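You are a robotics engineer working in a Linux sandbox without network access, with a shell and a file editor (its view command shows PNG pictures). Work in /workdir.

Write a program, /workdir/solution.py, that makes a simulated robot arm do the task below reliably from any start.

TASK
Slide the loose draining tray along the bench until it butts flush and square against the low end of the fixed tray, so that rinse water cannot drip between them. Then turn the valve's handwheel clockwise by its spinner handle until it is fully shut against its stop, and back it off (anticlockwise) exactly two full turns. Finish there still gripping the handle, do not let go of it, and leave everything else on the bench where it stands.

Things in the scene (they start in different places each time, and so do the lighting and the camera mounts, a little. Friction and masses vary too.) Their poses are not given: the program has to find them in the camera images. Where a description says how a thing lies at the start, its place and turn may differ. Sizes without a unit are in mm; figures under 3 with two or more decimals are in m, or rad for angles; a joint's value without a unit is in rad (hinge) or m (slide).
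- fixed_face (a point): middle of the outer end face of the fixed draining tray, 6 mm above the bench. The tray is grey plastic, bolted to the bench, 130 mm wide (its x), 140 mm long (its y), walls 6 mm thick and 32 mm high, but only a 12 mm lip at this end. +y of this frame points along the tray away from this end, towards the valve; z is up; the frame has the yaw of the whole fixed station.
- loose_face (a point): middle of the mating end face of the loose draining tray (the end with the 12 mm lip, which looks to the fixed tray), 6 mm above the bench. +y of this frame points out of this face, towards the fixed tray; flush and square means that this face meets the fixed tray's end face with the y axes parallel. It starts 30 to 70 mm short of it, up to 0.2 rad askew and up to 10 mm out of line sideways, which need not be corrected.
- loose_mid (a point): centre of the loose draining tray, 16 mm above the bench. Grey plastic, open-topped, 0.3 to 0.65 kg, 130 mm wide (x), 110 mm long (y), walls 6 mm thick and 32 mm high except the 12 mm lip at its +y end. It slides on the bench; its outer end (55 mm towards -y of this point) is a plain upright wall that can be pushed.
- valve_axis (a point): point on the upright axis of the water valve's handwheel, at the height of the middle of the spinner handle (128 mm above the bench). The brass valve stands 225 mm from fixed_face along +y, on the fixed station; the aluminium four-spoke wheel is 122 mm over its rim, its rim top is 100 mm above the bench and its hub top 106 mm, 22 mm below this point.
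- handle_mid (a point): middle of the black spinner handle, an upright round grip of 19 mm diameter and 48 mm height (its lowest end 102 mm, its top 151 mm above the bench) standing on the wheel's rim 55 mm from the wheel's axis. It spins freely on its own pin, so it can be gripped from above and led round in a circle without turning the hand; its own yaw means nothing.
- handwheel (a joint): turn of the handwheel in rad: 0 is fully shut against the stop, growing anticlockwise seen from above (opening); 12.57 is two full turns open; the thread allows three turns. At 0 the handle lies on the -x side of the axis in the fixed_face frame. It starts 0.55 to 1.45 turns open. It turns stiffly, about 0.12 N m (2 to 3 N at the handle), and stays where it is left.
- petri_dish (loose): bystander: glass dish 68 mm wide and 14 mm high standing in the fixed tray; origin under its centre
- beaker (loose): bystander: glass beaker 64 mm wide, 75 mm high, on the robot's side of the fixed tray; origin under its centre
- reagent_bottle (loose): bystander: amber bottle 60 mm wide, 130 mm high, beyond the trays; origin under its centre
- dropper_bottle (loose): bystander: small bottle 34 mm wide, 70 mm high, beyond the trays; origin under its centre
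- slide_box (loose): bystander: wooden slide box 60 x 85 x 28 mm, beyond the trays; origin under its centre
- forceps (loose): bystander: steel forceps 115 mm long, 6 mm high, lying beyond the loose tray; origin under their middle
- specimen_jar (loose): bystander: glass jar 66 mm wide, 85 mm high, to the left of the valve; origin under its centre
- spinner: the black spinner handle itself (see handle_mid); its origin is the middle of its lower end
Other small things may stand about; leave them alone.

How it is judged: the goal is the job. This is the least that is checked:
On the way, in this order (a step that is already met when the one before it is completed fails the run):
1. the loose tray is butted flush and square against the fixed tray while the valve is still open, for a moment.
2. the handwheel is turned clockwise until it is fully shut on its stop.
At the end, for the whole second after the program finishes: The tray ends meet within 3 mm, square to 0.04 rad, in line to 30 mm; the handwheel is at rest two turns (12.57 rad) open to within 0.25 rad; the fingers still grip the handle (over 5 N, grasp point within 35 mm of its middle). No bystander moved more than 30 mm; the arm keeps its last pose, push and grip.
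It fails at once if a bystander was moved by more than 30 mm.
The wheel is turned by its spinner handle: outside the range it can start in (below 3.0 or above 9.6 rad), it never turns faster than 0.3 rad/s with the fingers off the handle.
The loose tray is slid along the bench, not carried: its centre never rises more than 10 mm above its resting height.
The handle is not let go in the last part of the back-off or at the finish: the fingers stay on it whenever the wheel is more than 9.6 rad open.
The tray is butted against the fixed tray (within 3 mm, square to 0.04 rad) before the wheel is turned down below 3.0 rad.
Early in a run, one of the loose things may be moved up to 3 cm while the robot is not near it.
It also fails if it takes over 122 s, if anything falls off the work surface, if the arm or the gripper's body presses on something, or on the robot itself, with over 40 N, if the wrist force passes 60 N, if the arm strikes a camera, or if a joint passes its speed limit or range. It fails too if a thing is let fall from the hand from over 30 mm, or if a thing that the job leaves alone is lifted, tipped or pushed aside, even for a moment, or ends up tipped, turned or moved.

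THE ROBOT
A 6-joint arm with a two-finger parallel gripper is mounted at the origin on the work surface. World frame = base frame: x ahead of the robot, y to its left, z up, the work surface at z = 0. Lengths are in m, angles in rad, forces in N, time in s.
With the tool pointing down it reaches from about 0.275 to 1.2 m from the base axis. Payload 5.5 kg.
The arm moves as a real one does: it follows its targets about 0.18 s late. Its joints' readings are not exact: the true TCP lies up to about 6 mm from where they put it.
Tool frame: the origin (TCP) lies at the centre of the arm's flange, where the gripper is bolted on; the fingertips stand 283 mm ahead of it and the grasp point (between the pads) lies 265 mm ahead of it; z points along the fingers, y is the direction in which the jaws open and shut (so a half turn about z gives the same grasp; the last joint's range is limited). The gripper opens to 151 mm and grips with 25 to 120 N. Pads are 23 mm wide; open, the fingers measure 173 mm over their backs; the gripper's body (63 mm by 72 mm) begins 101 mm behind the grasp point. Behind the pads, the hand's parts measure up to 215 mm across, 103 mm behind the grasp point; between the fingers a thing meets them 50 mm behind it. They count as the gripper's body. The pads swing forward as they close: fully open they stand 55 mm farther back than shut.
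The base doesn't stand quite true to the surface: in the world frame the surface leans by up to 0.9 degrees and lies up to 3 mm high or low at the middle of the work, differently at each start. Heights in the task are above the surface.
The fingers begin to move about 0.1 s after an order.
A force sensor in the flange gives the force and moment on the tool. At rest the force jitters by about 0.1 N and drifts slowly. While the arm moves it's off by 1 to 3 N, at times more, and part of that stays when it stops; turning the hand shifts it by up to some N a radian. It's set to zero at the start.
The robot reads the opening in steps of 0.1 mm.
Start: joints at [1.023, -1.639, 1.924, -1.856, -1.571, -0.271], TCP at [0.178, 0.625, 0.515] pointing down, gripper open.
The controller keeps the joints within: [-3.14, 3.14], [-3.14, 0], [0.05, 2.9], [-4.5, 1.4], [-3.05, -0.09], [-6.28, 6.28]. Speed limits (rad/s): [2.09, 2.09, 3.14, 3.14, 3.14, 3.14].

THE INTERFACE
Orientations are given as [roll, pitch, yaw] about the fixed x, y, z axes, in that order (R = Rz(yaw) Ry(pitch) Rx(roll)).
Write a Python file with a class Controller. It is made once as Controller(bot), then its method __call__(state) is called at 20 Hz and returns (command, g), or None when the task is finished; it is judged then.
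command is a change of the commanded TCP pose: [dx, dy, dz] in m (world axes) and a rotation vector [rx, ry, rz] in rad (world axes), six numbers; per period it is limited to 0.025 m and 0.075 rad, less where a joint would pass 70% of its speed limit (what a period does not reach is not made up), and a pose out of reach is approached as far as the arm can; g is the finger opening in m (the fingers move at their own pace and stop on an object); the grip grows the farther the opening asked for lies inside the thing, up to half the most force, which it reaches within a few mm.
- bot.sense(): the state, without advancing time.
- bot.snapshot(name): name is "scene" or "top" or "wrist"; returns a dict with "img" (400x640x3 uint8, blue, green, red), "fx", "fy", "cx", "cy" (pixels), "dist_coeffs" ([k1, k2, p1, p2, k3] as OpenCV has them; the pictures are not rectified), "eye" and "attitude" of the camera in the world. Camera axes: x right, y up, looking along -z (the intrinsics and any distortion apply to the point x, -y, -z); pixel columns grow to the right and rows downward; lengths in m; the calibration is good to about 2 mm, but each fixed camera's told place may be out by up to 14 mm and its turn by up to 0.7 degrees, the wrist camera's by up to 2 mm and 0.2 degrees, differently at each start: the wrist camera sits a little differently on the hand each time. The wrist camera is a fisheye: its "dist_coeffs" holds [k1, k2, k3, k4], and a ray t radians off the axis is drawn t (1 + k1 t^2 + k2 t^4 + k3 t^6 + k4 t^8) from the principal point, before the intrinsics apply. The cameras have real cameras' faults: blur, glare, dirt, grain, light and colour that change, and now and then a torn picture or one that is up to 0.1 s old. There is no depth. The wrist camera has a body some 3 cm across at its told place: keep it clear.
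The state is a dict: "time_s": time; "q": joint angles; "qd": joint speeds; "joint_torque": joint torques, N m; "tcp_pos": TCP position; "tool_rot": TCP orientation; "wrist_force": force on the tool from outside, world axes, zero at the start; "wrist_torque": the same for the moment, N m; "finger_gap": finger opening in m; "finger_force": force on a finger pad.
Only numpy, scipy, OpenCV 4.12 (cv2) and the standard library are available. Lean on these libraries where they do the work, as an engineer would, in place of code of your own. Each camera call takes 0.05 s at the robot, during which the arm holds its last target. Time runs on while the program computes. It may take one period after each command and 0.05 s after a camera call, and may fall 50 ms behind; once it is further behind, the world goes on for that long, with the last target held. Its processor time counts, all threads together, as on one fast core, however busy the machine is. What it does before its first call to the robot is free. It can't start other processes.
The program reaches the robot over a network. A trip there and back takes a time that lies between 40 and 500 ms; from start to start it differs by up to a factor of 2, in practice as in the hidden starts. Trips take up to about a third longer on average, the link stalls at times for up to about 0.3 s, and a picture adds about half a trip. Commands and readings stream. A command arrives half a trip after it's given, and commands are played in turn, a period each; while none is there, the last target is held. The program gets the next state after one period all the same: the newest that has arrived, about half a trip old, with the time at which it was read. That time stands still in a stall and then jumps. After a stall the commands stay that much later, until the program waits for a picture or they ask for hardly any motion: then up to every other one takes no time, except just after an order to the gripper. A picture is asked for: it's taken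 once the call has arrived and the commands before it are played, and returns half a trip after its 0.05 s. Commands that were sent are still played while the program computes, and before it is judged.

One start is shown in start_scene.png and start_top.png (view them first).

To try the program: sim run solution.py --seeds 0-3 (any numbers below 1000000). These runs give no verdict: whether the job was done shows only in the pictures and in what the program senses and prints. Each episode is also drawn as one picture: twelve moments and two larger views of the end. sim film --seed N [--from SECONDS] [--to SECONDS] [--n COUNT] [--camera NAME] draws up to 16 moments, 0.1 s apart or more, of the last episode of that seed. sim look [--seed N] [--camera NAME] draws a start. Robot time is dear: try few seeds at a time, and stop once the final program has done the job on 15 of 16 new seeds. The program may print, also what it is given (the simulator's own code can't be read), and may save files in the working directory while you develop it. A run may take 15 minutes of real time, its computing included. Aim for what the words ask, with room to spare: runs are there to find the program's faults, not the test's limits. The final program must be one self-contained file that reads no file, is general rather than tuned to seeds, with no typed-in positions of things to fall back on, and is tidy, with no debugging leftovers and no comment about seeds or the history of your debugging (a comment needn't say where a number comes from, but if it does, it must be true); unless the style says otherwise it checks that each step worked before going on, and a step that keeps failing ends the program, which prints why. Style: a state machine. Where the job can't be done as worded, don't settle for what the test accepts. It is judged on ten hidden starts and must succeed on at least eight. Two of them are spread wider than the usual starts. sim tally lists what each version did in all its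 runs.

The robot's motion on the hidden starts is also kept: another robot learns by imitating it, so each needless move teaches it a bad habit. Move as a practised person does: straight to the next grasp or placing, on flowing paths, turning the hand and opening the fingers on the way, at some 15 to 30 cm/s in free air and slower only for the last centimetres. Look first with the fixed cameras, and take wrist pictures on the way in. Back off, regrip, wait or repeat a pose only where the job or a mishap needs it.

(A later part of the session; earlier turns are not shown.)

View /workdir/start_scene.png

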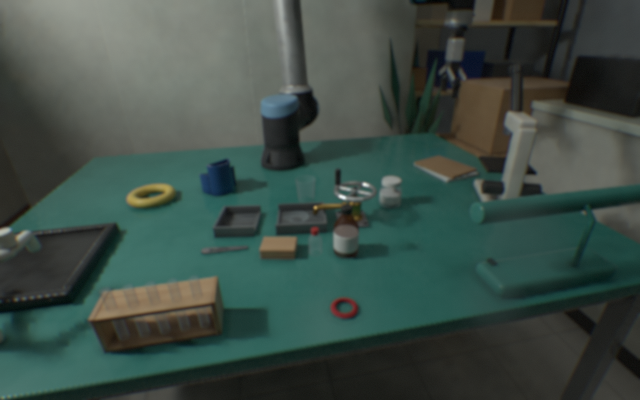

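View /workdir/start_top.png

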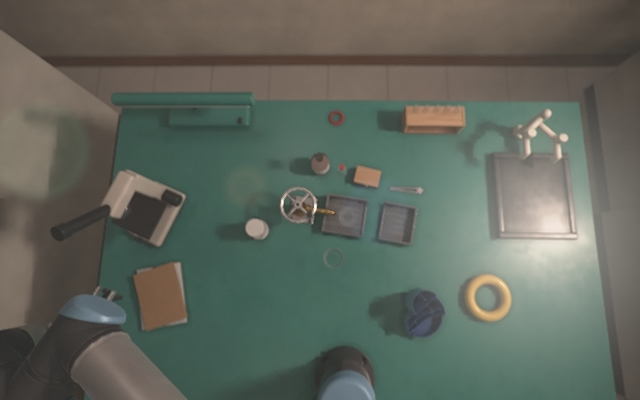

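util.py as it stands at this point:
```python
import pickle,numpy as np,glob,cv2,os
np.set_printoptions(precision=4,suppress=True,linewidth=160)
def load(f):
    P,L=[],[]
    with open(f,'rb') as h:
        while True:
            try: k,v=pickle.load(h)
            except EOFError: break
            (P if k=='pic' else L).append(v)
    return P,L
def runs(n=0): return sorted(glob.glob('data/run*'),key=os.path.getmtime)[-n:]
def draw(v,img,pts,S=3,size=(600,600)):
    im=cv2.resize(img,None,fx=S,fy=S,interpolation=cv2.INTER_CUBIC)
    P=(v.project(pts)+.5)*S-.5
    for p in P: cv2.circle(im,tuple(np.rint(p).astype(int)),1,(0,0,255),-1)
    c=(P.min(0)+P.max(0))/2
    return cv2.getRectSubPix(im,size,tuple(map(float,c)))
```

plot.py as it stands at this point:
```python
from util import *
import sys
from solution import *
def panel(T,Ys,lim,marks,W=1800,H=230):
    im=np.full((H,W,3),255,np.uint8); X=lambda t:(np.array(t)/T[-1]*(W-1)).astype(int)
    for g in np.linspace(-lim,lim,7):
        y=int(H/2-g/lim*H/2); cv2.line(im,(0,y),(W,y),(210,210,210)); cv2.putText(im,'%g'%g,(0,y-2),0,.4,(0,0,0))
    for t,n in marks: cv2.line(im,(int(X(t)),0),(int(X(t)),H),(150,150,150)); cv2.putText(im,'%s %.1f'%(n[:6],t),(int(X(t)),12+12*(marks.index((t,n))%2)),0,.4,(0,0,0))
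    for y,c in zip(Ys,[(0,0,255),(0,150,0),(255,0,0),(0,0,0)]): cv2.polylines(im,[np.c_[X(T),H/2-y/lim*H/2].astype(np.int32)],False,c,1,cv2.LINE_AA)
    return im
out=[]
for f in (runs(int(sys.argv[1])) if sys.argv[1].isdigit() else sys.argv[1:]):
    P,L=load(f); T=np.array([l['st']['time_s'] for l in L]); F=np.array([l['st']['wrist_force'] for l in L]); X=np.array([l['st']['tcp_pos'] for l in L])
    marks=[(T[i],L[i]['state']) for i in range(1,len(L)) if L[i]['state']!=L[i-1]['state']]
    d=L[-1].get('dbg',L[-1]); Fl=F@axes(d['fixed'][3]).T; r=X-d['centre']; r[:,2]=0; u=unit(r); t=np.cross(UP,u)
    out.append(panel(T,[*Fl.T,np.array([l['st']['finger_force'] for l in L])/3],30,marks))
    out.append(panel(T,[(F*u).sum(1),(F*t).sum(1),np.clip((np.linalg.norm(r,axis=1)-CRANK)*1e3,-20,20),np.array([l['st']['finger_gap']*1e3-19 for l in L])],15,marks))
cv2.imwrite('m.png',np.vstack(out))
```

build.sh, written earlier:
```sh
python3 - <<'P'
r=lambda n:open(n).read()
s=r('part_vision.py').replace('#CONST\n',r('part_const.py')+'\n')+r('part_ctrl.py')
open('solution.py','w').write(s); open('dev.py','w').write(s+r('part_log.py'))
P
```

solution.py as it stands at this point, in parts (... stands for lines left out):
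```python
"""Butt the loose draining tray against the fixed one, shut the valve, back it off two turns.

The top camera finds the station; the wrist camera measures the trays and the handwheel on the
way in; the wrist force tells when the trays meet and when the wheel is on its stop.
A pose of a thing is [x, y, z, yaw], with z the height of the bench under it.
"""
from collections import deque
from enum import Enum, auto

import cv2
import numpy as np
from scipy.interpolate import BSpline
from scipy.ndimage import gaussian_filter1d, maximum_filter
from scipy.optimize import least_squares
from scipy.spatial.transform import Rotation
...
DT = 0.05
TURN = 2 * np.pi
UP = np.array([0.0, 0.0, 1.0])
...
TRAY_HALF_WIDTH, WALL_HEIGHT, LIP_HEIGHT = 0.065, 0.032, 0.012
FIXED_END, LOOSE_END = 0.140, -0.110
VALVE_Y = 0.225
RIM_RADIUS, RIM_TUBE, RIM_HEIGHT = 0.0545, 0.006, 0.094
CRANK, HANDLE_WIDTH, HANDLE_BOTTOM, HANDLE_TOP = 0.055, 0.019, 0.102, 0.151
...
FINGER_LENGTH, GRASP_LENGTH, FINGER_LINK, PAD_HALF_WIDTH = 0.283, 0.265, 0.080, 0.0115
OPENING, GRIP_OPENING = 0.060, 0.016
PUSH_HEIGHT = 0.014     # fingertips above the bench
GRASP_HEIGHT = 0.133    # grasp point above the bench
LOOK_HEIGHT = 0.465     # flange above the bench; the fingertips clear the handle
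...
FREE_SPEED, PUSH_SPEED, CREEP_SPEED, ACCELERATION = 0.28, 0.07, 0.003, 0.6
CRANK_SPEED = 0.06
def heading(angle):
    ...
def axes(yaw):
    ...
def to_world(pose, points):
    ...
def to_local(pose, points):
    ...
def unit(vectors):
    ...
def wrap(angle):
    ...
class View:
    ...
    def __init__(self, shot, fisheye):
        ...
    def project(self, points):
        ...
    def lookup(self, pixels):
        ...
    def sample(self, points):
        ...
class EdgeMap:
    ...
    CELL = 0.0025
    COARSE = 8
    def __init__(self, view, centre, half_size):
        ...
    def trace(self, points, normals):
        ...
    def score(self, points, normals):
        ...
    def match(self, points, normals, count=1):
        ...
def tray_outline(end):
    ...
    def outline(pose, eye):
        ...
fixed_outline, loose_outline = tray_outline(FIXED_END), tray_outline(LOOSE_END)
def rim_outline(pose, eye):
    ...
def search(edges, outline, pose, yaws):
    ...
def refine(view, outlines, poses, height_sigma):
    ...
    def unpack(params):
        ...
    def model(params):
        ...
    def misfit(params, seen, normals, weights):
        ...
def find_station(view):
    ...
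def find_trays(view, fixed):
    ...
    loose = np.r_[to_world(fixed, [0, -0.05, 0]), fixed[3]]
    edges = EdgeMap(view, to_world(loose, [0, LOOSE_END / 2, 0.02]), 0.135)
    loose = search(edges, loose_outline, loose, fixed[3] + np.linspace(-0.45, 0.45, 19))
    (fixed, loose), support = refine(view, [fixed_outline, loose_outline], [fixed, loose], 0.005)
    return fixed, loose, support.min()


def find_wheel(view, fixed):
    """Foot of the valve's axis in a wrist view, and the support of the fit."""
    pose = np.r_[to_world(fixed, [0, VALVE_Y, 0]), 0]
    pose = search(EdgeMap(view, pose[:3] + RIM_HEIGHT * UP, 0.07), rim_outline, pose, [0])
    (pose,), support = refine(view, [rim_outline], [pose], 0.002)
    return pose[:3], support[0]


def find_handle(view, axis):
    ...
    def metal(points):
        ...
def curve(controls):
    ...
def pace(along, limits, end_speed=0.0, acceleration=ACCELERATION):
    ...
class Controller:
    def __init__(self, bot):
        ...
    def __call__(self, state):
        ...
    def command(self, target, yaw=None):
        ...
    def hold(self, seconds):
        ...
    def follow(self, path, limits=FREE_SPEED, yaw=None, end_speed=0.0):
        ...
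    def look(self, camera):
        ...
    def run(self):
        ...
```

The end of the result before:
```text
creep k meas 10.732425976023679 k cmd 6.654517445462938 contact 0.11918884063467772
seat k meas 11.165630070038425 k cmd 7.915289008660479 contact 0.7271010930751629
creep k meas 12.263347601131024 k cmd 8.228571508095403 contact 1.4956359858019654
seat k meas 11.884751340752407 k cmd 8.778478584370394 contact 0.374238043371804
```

```bash
cd /workdir; cat > part_const.py <<'E'
LEAST_OPEN, MOST_OPEN = 2.9, 9.8    # bounds on the wheel's measured start (rad)
BACK_OFF = 2 * TURN

# The hand (m).
FINGER_LENGTH, GRASP_LENGTH, FINGER_LINK, PAD_HALF_WIDTH = 0.283, 0.265, 0.080, 0.0115
PUSH_OPENING, REACH_OPENING, GRIP_OPENING = 0.070, 0.045, 0.015
PUSH_HEIGHT = 0.015     # fingertips above the bench
GRASP_HEIGHT = 0.133    # grasp point above the bench
LOOK_HEIGHT = 0.465     # flange above the bench; the fingertips clear the handle

# Motion (m, s).
FREE_SPEED, PUSH_SPEED, CRANK_SPEED, PRESS_SPEED = 0.28, 0.07, 0.12, 0.008
ACCELERATION = 0.6
CIRCLE_SHRINK = 0.006   # share of its radius that the lagging arm loses on a circle, per (rad/s)^2

# Contact (N, m, s).
TARGET_STIFFNESS, READING_STIFFNESS = 8e3, 11.5e3   # force per overlap of the TCP's target and of its reading
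PRESS_FORCE, FIRM_FORCE, JAM_FORCE = 21.0, 13.0, 45.0
YIELD_RATES = np.array([5e-5, 2.5e-5])              # how fast the crank circle gives way: radially, vertically
MAX_TRIES = 3
E
python3 - <<'E'
s=open('part_vision.py').read()
s=s.replace("from collections import deque\n","from collections import Counter\n")
s=s.replace('''def find_wheel(''','''def seam_gap(view, fixed):
    """Width of the strip of bench that shows between the trays, on the seam's wider side."""
    step = 0.0005

    def greenness(xs):
        x, y = np.meshgrid(xs, np.arange(-0.020, 0.020, step))
        return view.sample(to_world(fixed, np.dstack([x, y, np.full_like(x, LIP_HEIGHT)])))[0].mean(axis=1)

    bench = np.median(greenness([-0.10, -0.09, 0.09, 0.10]))
    widths = []
    for side in (-1, 1):
        across = greenness(side * np.linspace(0.020, 0.040, 20))
        tray = np.percentile(across, 35)
        share = (across - tray) / max(bench - tray, 0.25)
        widths.append(step * share[share > 0.2].sum())
    return max(widths)


def find_wheel(''')
open('part_vision.py','w').write(s)
s=open('part_ctrl.py').read()
s=s[:s.index('class Controller')]+'''def crank_terms(bearing):
    """Terms of a small correction to a circle: its size and its centre, or its height and its tilt."""
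    return np.array([1.0, np.cos(bearing), np.sin(bearing)])


# ---------------------------------------------------------------- the job

class State(Enum):
    FIND_STATION = auto()
    MEASURE_TRAYS = auto()
    PUSH_TRAY = auto()
    MEASURE_WHEEL = auto()
    GRIP_HANDLE = auto()
    SHUT_VALVE = auto()
    BACK_OFF_VALVE = auto()
    DONE = auto()


class StepFailed(Exception):
    """A step did not work; `retry` is the state to go on from, if there is one."""

    def __init__(self, reason, retry=None):
        super().__init__(reason)
        self.retry = retry


class Controller:
    """Each state is a generator that yields one command a period and returns the next state."""

    def __init__(self, bot):
        self.bot = bot
        self.now = bot.sense()
        self.target = np.array(self.now["tcp_pos"], float)
        self.yaw = self.now["tool_rot"][2]
        self.opening = PUSH_OPENING
        self.fixed = self.loose = None      # poses of the trays
        self.centre = None                  # of the circle that the TCP follows to turn the wheel
        self.trim = np.zeros((2, 3))        # radial and vertical corrections to that circle
        self.bearing = None                 # of the target on the circle, counting whole turns
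        self.felt_bearing = None            # the same for the TCP as it is read
        self.stop_bearing = None            # the same for the wheel's stop
        self.failures = Counter()
        self.state = State.FIND_STATION
        self.commands = self.run()

    def __call__(self, state):
        self.now = state
        return next(self.commands, None)

    def run(self):
        steps = {State.FIND_STATION: self.find_station, State.MEASURE_TRAYS: self.measure_trays,
                 State.PUSH_TRAY: self.push_tray, State.MEASURE_WHEEL: self.measure_wheel,
                 State.GRIP_HANDLE: self.grip_handle, State.SHUT_VALVE: self.shut_valve,
                 State.BACK_OFF_VALVE: self.back_off_valve}
        while self.state is not State.DONE:
            try:
                self.state = yield from steps[self.state]()
            except StepFailed as failure:
                self.failures[self.state] += 1
                if failure.retry is None or self.failures[self.state] >= MAX_TRIES:
                    print(f"Gave up in {self.state.name}: {failure}")
                    return
                print(f"Trying again after {self.state.name}: {failure}")
                self.state = failure.retry

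    # ------------------------------------------------------------ states

    def find_station(self):
        self.fixed, score = find_station(self.look("top"))
        if score < 0.25:
            yield from self.hold(0.2)
            raise StepFailed("no valve with a tray beside it in the top picture", State.FIND_STATION)
        return State.MEASURE_TRAYS

    def measure_trays(self):
        view = yield from self.look_from(-0.175)
        fixed, loose, support = find_trays(view, self.fixed)
        if support < 0.45 or abs(fixed[2]) > 0.016:
            raise StepFailed("the trays are not clear in the wrist picture", State.MEASURE_TRAYS)
        self.fixed, self.loose = fixed, loose
        flush = to_local(fixed, loose[:3])[1] > -0.001 and abs(loose[3] - fixed[3]) < 0.01
        return State.MEASURE_WHEEL if flush else State.PUSH_TRAY

    def push_tray(self):
        """Push the plain wall with both fingers spread, which squares the tray and steers it into line."""
        fixed, forward = self.fixed, axes(self.fixed[3])[1]
        z = PUSH_HEIGHT + FINGER_LENGTH - FINGER_LINK + np.sqrt(FINGER_LINK ** 2 - (PUSH_OPENING / 2) ** 2)
        wall = to_local(fixed, to_world(self.loose, [[-0.045, LOOSE_END, 0], [0.045, LOOSE_END, 0]]))
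        home = LOOSE_END - PAD_HALF_WIDTH
        x, touch = wall[:, 0].mean(), min(wall[:, 1].min() - PAD_HALF_WIDTH, home - 0.003)
        steer = 0.45 * (home - touch)
        path = curve([self.target, *to_world(fixed, [
            [x, touch - 0.022, z + 0.06], [x, touch - 0.022, z], [x, touch, z],
            [x - np.clip(x, -steer, steer), home - 0.0005, z]])])
        limits = np.where(to_local(fixed, path)[:, 2] < z + 0.015, PUSH_SPEED, FREE_SPEED)
        for command in self.follow(path, limits, PRESS_SPEED):
            if np.linalg.norm(self.now["wrist_force"]) > 30:
                raise StepFailed("the push was blocked early", State.MEASURE_TRAYS)
            yield command

        start = self.target
        met = yield from self.press(
            lambda depth: self.command(start + depth * forward),
            lambda: ((self.now["tcp_pos"] - start) @ forward, -self.now["wrist_force"] @ forward), 0.010)
        if met is None:
            raise StepFailed("the tray did not come up against the fixed tray", State.MEASURE_TRAYS)
        if seam_gap(self.look("wrist"), fixed) > 0.0007:
            raise StepFailed("the bench still shows between the trays", State.MEASURE_TRAYS)
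        return State.MEASURE_WHEEL

    def measure_wheel(self):
        view = yield from self.look_from(VALVE_Y - 0.085)
        axis, support = find_wheel(view, self.fixed)
        if support < 0.45 or np.linalg.norm(to_local(self.fixed, axis)[:2] - [0, VALVE_Y]) > 0.008:
            raise StepFailed("the wheel is not clear in the wrist picture", State.MEASURE_WHEEL)
        self.bearing, margin = find_handle(view, axis)
        if margin < 0.2:
            raise StepFailed("the handle is not clear in the wrist picture", State.MEASURE_WHEEL)
        self.centre = axis + (GRASP_HEIGHT + GRASP_LENGTH) * UP
        return State.GRIP_HANDLE

    def grip_handle(self):
        grasp = self.centre + CRANK * heading(self.bearing)
        self.opening = REACH_OPENING
        yield from self.follow(curve([self.target, np.r_[grasp[:2], self.target[2]], grasp + 0.02 * UP, grasp]))
        self.opening = GRIP_OPENING
        if not (yield from self.wait_for(self.gripping, 2.5)):
            self.opening = PUSH_OPENING
            yield from self.hold(0.5)
            raise StepFailed("the fingers did not close on the handle", State.MEASURE_WHEEL)
        self.felt_bearing = self.bearing
        return State.SHUT_VALVE

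    def shut_valve(self):
        """Crank to where the stop should be and press on it; near half a turn it may lie one turn further."""
        least = (self.bearing - self.fixed[3] - np.pi - LEAST_OPEN) % TURN + LEAST_OPEN
        for near in self.bearing - np.arange(least, MOST_OPEN, TURN) + 0.02:
            yield from self.crank(near, PRESS_SPEED)
            met = yield from self.press(
                lambda depth: self.lead_handle(near - depth / CRANK),
                lambda: (CRANK * (near - self.felt_bearing),
                         self.now["wrist_force"] @ heading(self.felt_bearing + np.pi / 2)), 0.012)
            if met is not None:
                self.stop_bearing = near - met / CRANK
                return State.BACK_OFF_VALVE
        raise StepFailed("the wheel did not come up against its stop")

    def back_off_valve(self):
        goal = self.stop_bearing + BACK_OFF

        def arrived():
            self.track_handle()
            return abs(self.felt_bearing - goal) < 0.03 and np.abs(self.now["qd"]).max() < 0.02

        yield from self.crank(goal)
        if not (yield from self.wait_for(arrived, 3.0)):
            raise StepFailed("the wheel did not come to rest two turns open")
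        print(f"Done: trays flush, valve shut and backed off {(self.felt_bearing - self.stop_bearing) / TURN:.3f} turns")
        return State.DONE

    # ------------------------------------------------------------ looking

    def look(self, camera):
        return View(self.bot.snapshot(camera), fisheye=camera == "wrist")

    def look_from(self, y):
        """Take a wrist picture from over the station's middle line, or from beside it after a poor one."""
        goal = [(0.0, 0.035, -0.035)[self.failures[self.state]], y, LOOK_HEIGHT]
        here = to_local(self.fixed, self.target)
        if here[2] - FINGER_LENGTH < 2 * WALL_HEIGHT:       # ease off the tray's wall, then rise over it
            via = [here + [0, -0.010, 0.003], here + [0, -0.010, 0.12]]
        elif here[2] - FINGER_LENGTH < HANDLE_TOP:          # rise clear of the handle
            via = [here + 0.02 * UP, [*here[:2], LOOK_HEIGHT]]
        else:
            via = []
        yield from self.follow(curve(to_world(self.fixed, [here, *via, goal])))
        yield from self.hold(0.25)
        return self.look("wrist")

    # ------------------------------------------------------------ moving

    def command(self, target, yaw=None):
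        yaw = self.yaw if yaw is None else yaw
        change = np.r_[target - self.target, 0, 0, yaw - self.yaw]
        self.target, self.yaw = target, yaw
        return change, self.opening

    def hold(self, seconds):
        for _ in range(round(seconds / DT)):
            yield self.command(self.target)

    def wait_for(self, condition, seconds):
        for command in self.hold(seconds):
            if condition():
                return True
            yield command
        return False

    def follow(self, path, limits=FREE_SPEED, end_speed=0.0, max_force=np.inf):
        """Move along a path, turning the hand on the way so that its jaws open across the station.

        Returns False if the wrist force cut the move short.
        """
        along = np.r_[0, np.cumsum(np.linalg.norm(np.diff(path, axis=0), axis=1) + 1e-9)]
        bend = np.linalg.norm(np.gradient(np.gradient(path, along, axis=0), along, axis=0), axis=1)
        limits = np.minimum(limits, np.sqrt(ACCELERATION / (bend + 1e-6)))
        yaw, turn = self.yaw, wrap(self.fixed[3] + np.pi / 2 - self.yaw)
        for distance in pace(along, limits, end_speed):
            if np.linalg.norm(self.now["wrist_force"]) > max_force:
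                return False
            share = min(distance / (0.8 * along[-1]), 1.0)
            point = np.array([np.interp(distance, along, column) for column in path.T])
            yield self.command(point, yaw + turn * share ** 2 * (3 - 2 * share))
        return True

    def press(self, advance, feel, reach):
        """Feel forward for a firm stop; returns how far ahead it was met, or None.

        advance(depth) gives the command; feel() gives the depth reached and the resisting force.
        The target never leads the readings by more than makes PRESS_FORCE, however late they are.
        """
        depth, firm_periods = 0.0, 0
        for _ in range(round(8.0 / DT)):
            reached, force = feel()
            contact = reached - max(force, 0.0) / READING_STIFFNESS
            firm_periods = firm_periods + 1 if force > FIRM_FORCE and contact > -reach else 0
            if firm_periods >= 3:
                return contact
            if contact > reach:
                break
            depth += np.clip(contact + PRESS_FORCE / TARGET_STIFFNESS - depth, 0, PRESS_SPEED * DT)
            yield advance(depth)
        return None

    # ------------------------------------------------------------ cranking

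    def gripping(self):
        return self.now["finger_force"] > 10 and abs(self.now["finger_gap"] - HANDLE_WIDTH) < 0.005

    def crank(self, goal, end_speed=0.0):
        start, way = self.bearing, np.sign(goal - self.bearing)
        along = np.linspace(0, CRANK * abs(goal - start), 2000)
        for distance in pace(along, CRANK_SPEED, end_speed, ACCELERATION / 3):
            yield self.lead_handle(start + way * distance / CRANK)

    def track_handle(self):
        """Count the wheel's turn from the readings, and see that the handle is held and not jammed."""
        x, y, _ = self.now["tcp_pos"] - self.centre
        self.felt_bearing += wrap(np.arctan2(y, x) - self.felt_bearing)
        if not self.gripping():
            raise StepFailed("the handle slipped from the fingers")
        if np.linalg.norm(self.now["wrist_force"]) > JAM_FORCE:
            raise StepFailed("the wheel is jammed")

    def lead_handle(self, bearing):
        """The command for a bearing on the circle, which gives way to forces that do not turn the wheel."""
        self.track_handle()
        force = self.now["wrist_force"]
        strain = np.array([force @ heading(self.felt_bearing), force[2]])
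        self.trim += DT * np.outer(YIELD_RATES * strain, crank_terms(self.felt_bearing))
        outward, upward = self.trim @ crank_terms(bearing)
        radius = CRANK * (1 + CIRCLE_SHRINK * ((bearing - self.bearing) / DT) ** 2) + outward
        self.bearing = bearing
        return self.command(self.centre + radius * heading(bearing) + upward * UP)
'''
s=s.replace('''        for command in self.follow(path, limits, PRESS_SPEED):
            if np.linalg.norm(self.now["wrist_force"]) > 30:
                raise StepFailed("the push was blocked early", State.MEASURE_TRAYS)
            yield command
''','''        if not (yield from self.follow(path, limits, PRESS_SPEED, max_force=30.0)):
            raise StepFailed("the push was blocked early", State.MEASURE_TRAYS)
''')
open('part_ctrl.py','w').write(s)
E
cat > vis.py <<'E'
from util import *
from solution import *
import sys
tiles=[]
for f in (runs(int(sys.argv[1])) if sys.argv[1].isdigit() else sys.argv[1:]):
    P,L=load(f)
    if len(P)!=4: print(f,len(P)); continue
    v=View(P[0],False); st,sc=find_station(v)
    v=View(P[1],True); fx,lo,s=find_trays(v,st)
    b=draw(v,P[1]['img'],np.vstack([fixed_outline(fx,v.eye)[0],loose_outline(lo,v.eye)[0]]),2,(280,450))
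    v=View(P[2],True); g=seam_gap(v,fx); c=draw(v,P[2]['img'],to_world(fx,[[-.07,0,.012],[.07,0,.012],[0,-.05,0]]),1.5,(300,450))
    v=View(P[3],True); ax,s2=find_wheel(v,fx); h,m=find_handle(v,ax)
    d=draw(v,P[3]['img'],np.vstack([rim_outline(ax,v.eye)[0],ax+CRANK*heading(h)+HANDLE_TOP*UP+.0095*heading(np.arange(16)*TURN/16)]),3,(380,450))
    tiles.append(np.hstack([b,c,d])); e=L[-1]
    p=[l for l in L if l['state']=='PUSH_TRAY'][-1]['st']; met=to_local(fx,p['tcp_pos'])[1]+.1215+p['wrist_force']@axes(fx[3])[1]/11.5e3
    print(f[9:15],'top %.2f'%sc,'fx',np.round(fx,3),'d',np.round((fx-st)*1e3),'lo',np.round(to_local(fx,lo[:3])[:2]*1e3),'%.2f sup %.2f met %.1f gap %.1f'%(lo[3]-fx[3],s,met*1e3,g*1e3),'ax',np.round(to_local(fx,ax)*1e3,1),'sup %.2f open %.2f m %.2f stop %.3f'%(s2,(h-fx[3])%TURN+np.pi,m,wrap(e.get('stop_bearing',0)-fx[3]-np.pi)))
if len(tiles)%2: tiles.append(tiles[0]*0)
cv2.imwrite('m2.png',np.vstack([np.hstack(tiles[i:i+2]) for i in range(0,len(tiles),2)]))
E
sh build.sh; sim run dev.py --seeds 4-7; python3 plot.py 4; python3 vis.py 4
```

View /workdir/m.png

View /workdir/m2.png

```text
seed 4: ran (26.74 s, 0.19 s of it while the program computed)
  peaks (forces smoothed over 0.04 s; joint_speed as a share of its limit): {'wrist_N': 22.92, 'joint_speed': 0.39}
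  printed:
    data/run_356859.pkl
    Done: trays flush, valve shut and backed off 1.997 turns
seed 5: ran (26.82 s, 0.19 s of it while the program computed)
  peaks (forces smoothed over 0.04 s; joint_speed as a share of its limit): {'wrist_N': 22.87, 'joint_speed': 0.31}
  printed:
    data/run_357639.pkl
    Done: trays flush, valve shut and backed off 1.997 turns
seed 6: ran (28.48 s, 0.19 s of it while the program computed)
  peaks (forces smoothed over 0.04 s; joint_speed as a share of its limit): {'wrist_N': 43.22, 'joint_speed': 0.39}
  printed:
    data/run_394211.pkl
    Done: trays flush, valve shut and backed off 1.998 turns
seed 7: ran (26.92 s, 0.17 s of it while the program computed)
  peaks (forces smoothed over 0.04 s; joint_speed as a share of its limit): {'wrist_N': 36.35, 'joint_speed': 0.41}
  printed:
    data/run_329345.pkl
    Done: trays flush, valve shut and backed off 1.998 turns
seed 4 drawn, picture: /workdir/pics/film_8_4.png
seed 5 drawn, picture: /workdir/pics/film_8_5.png
seed 6 drawn, picture: /workdir/pics/film_8_6.png
seed 7 drawn, picture: /workdir/pics/film_8_7.png
4 run
357639 top 0.77 fx [ 0.609 -0.024 -0.    -0.086] d [ 7.  9. -0. 34.] lo [  1. -55.] -0.18 sup 0.69 met -1.9 gap 0.0 ax [ -0.1 224.6  -3.3] sup 0.82 open 8.01 m 1.39 stop -0.002
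329345 top 0.77 fx [ 0.459 -0.062  0.001 -0.11 ] d [ 7.  6.  1. 50.] lo [-11. -35.] 0.13 sup 0.70 met 0.3 gap 0.0 ax [  0.9 224.7  -1.1] sup 0.79 open 5.57 m 0.96 stop -0.035
356859 top 0.76 fx [ 0.497  0.007  0.004 -0.179] d [17.  2.  4. 61.] lo [ 10. -55.] -0.12 sup 0.71 met -0.6 gap 0.0 ax [  0.6 225.1  -5.6] sup 0.88 open 6.27 m 0.90 stop 0.019
394211 top 0.73 fx [ 0.508 -0.102  0.007 -0.047] d [11.  7.  7. 53.] lo [ 14. -43.] -0.07 sup 0.70 met 0.6 gap 0.0 ax [  1.3 225.7  -5.1] sup 0.88 open 8.93 m 0.79 stop -0.029
```

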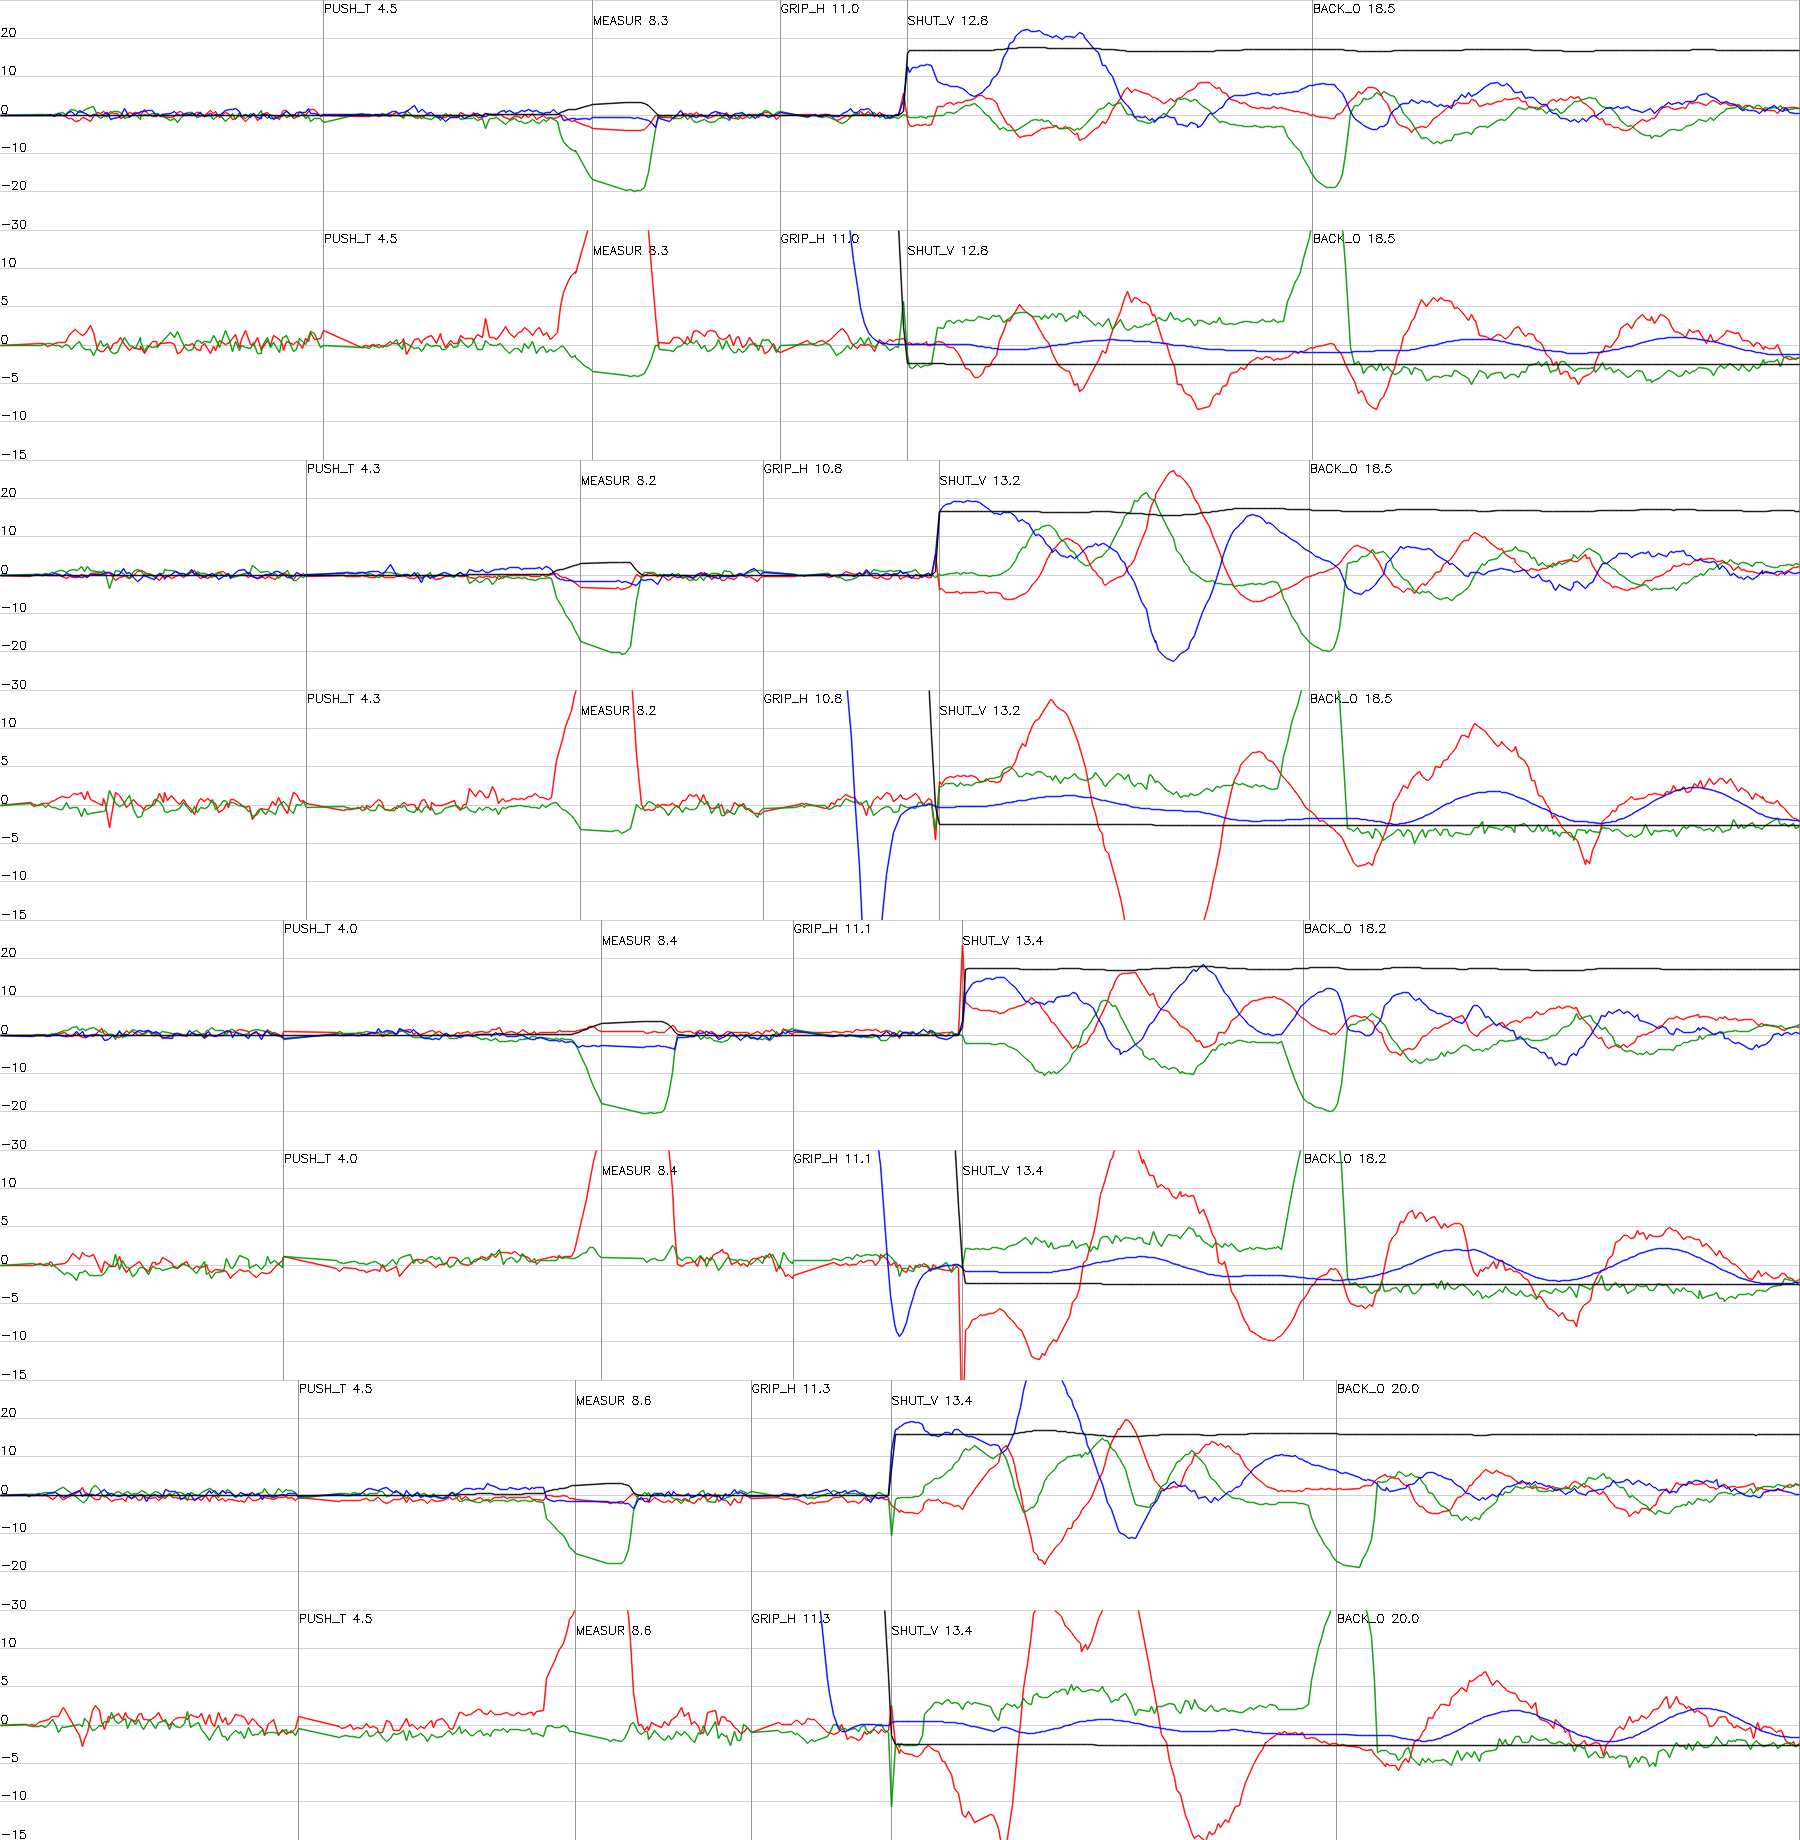

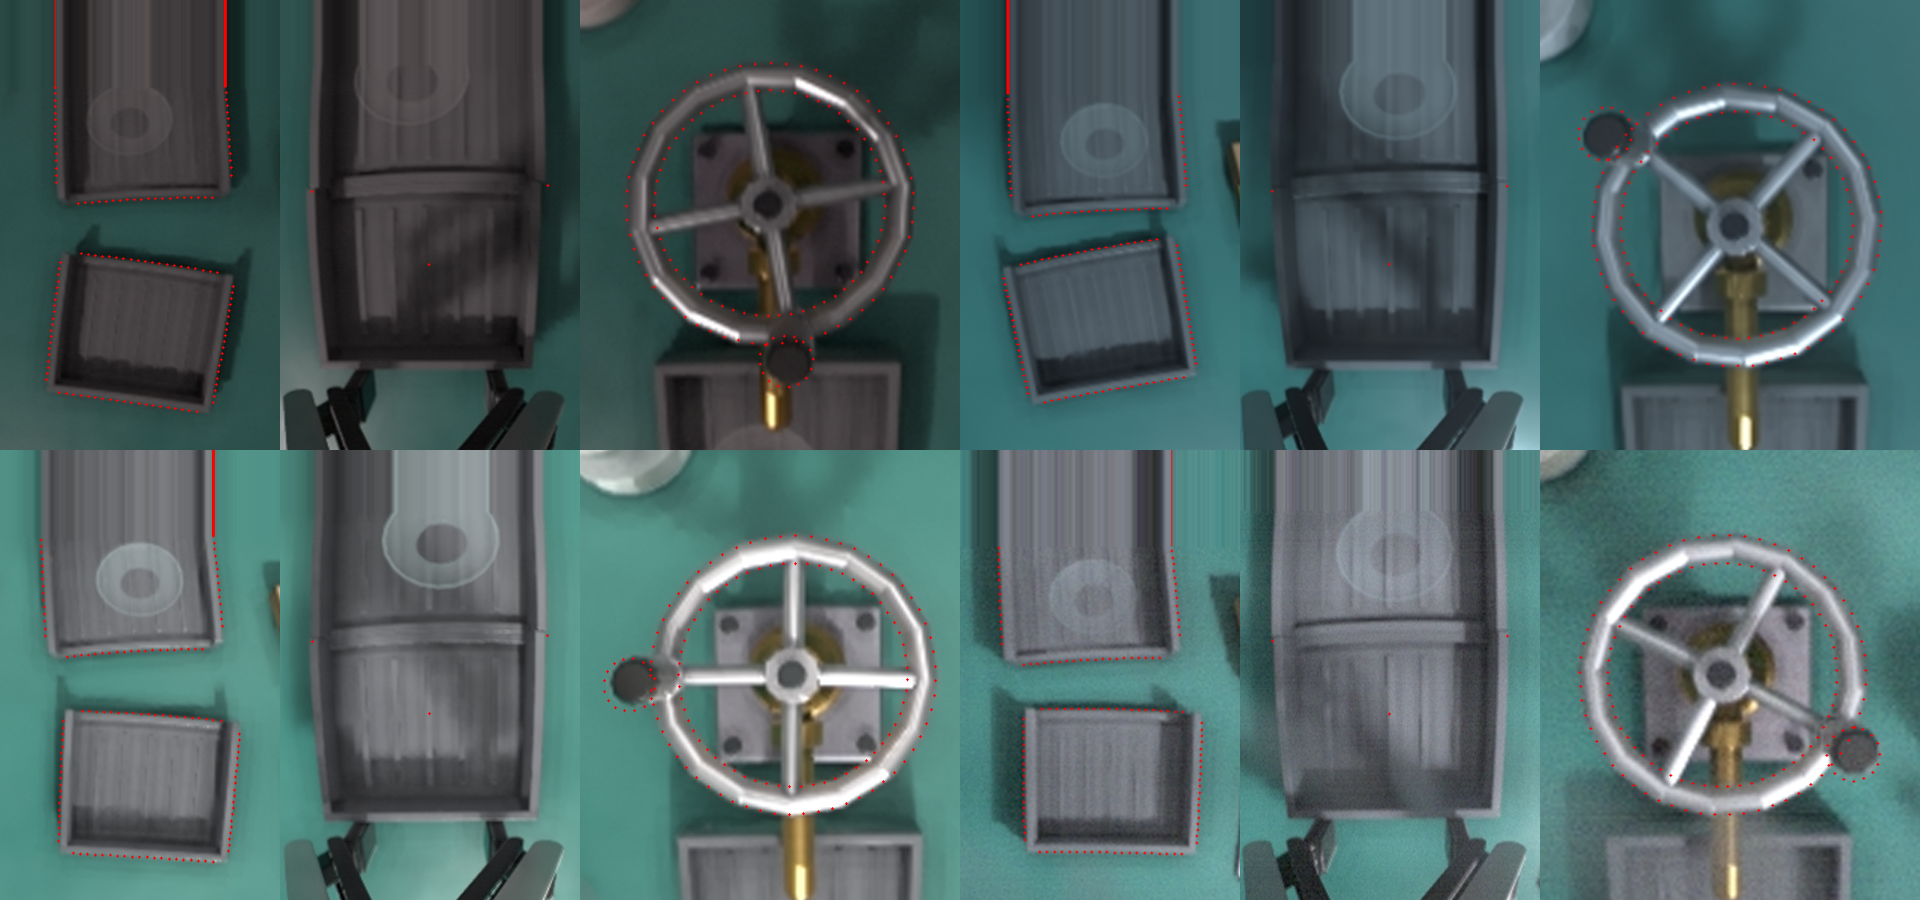

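```bash
cd /workdir; cat > t3.py <<'E'
from util import *
from solution import *
T=[]
for f in runs():
    P,L=load(f); d=L[-1].get('dbg',L[-1]); A=axes(d['fixed'][3])
    M=[l for l in L if l['state'] in('SHUT_VALVE','BACK_OFF_VALVE','crank','seat','back')][4:]
    F=np.array([l['st']['wrist_force'] for l in M])@A.T; X=(np.array([l['st']['tcp_pos'] for l in M])-d['centre'])@A.T*1e3
    r=np.hypot(X[:,0],X[:,1]); c,s=X[:,0]/r,X[:,1]/r
    B=np.c_[r*0+1,c,s,-c*F[:,0],-s*F[:,1]]; p=np.linalg.lstsq(B,r-55,rcond=None)[0]
    B2=np.c_[r*0+1,c,s,-F[:,2]]; q=np.linalg.lstsq(B2,X[:,2],rcond=None)[0]
    print(f[9:15],'R,cx,cy,Cx,Cy',p,'%.2f'%np.std(B@p-r+55),'z',q,'%.2f'%np.std(B2@q-X[:,2]))
    pic=P[3] if len(P)==4 else P[4]
    v=View(pic,True); ax,_=find_wheel(v,d['fixed']); h,_=find_handle(v,ax)
    def top(pose,eye):
        a=np.linspace(-1.9,1.9,24)+h; pts=pose[:3]+HANDLE_TOP*UP+.0088*heading(a); return pts,unit(np.cross(heading(a+np.pi/2),eye-pts))
    (hp,),su=refine(v,[top],[np.r_[ax+CRANK*heading(h),0]],1e-5); e=hp[:3]-ax; dh=wrap(np.arctan2(e[1],e[0])-h)
    print('    top: r %.1f dh %.3f -> cy %.2f'%(np.hypot(*e[:2])*1e3,dh,-55*dh*np.cos(h-d['fixed'][3])),su, 'h',h-d['fixed'][3])
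    T.append(cv2.resize(pic['img'][190:290,190:410],None,fx=4,fy=4,interpolation=cv2.INTER_CUBIC))
cv2.imwrite('m.png',np.vstack([np.hstack(T[i:i+2]) for i in range(0,len(T)-1,2)]))
E
python3 t3.py
```

```text
355078 R,cx,cy,Cx,Cy [-0.2755  0.8892  0.3518  0.0611  0.0675] 0.09 z [0.6718 0.6373 0.1317 0.0164] 0.03
    top: r 53.5 dh -0.002 -> cy -0.06 [1.] h 2.0290278556235424
358321 R,cx,cy,Cx,Cy [-0.0334  0.6218  0.2626  0.0595  0.0913] 0.11 z [ 0.5658 -0.0269  0.4672  0.0132] 0.03
    top: r 52.9 dh 0.013 -> cy 0.71 [1.] h 3.242133510460786
357639 R,cx,cy,Cx,Cy [-0.0507  0.8808  0.0023  0.0094  0.0448] 0.17 z [ 1.9536 -0.1643  0.6547  0.0213] 0.05
    top: r 54.6 dh 0.009 -> cy -0.08 [0.5] h 4.8679214181623935
329345 R,cx,cy,Cx,Cy [-0.1106  1.8157  1.6807  0.0536  0.0906] 0.15 z [1.3586 0.1511 0.6374 0.0161] 0.05
    top: r 52.7 dh 0.001 -> cy 0.05 [1.] h 2.4313472725986296
356859 R,cx,cy,Cx,Cy [ 0.0466  2.1235 -0.8493  0.0821  0.0802] 0.25 z [ 1.5357 -0.5099 -0.2919  0.0184] 0.07
    top: r 51.8 dh -0.024 -> cy -1.31 [1.] h 3.1287736459584745
394211 R,cx,cy,Cx,Cy [0.0156 1.3456 1.3828 0.0375 0.0805] 0.29 z [ 2.4015 -0.6986  0.0827  0.0208] 0.06
    top: r 54.2 dh 0.024 -> cy -1.15 [0.9583] h 5.789427273783623
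```

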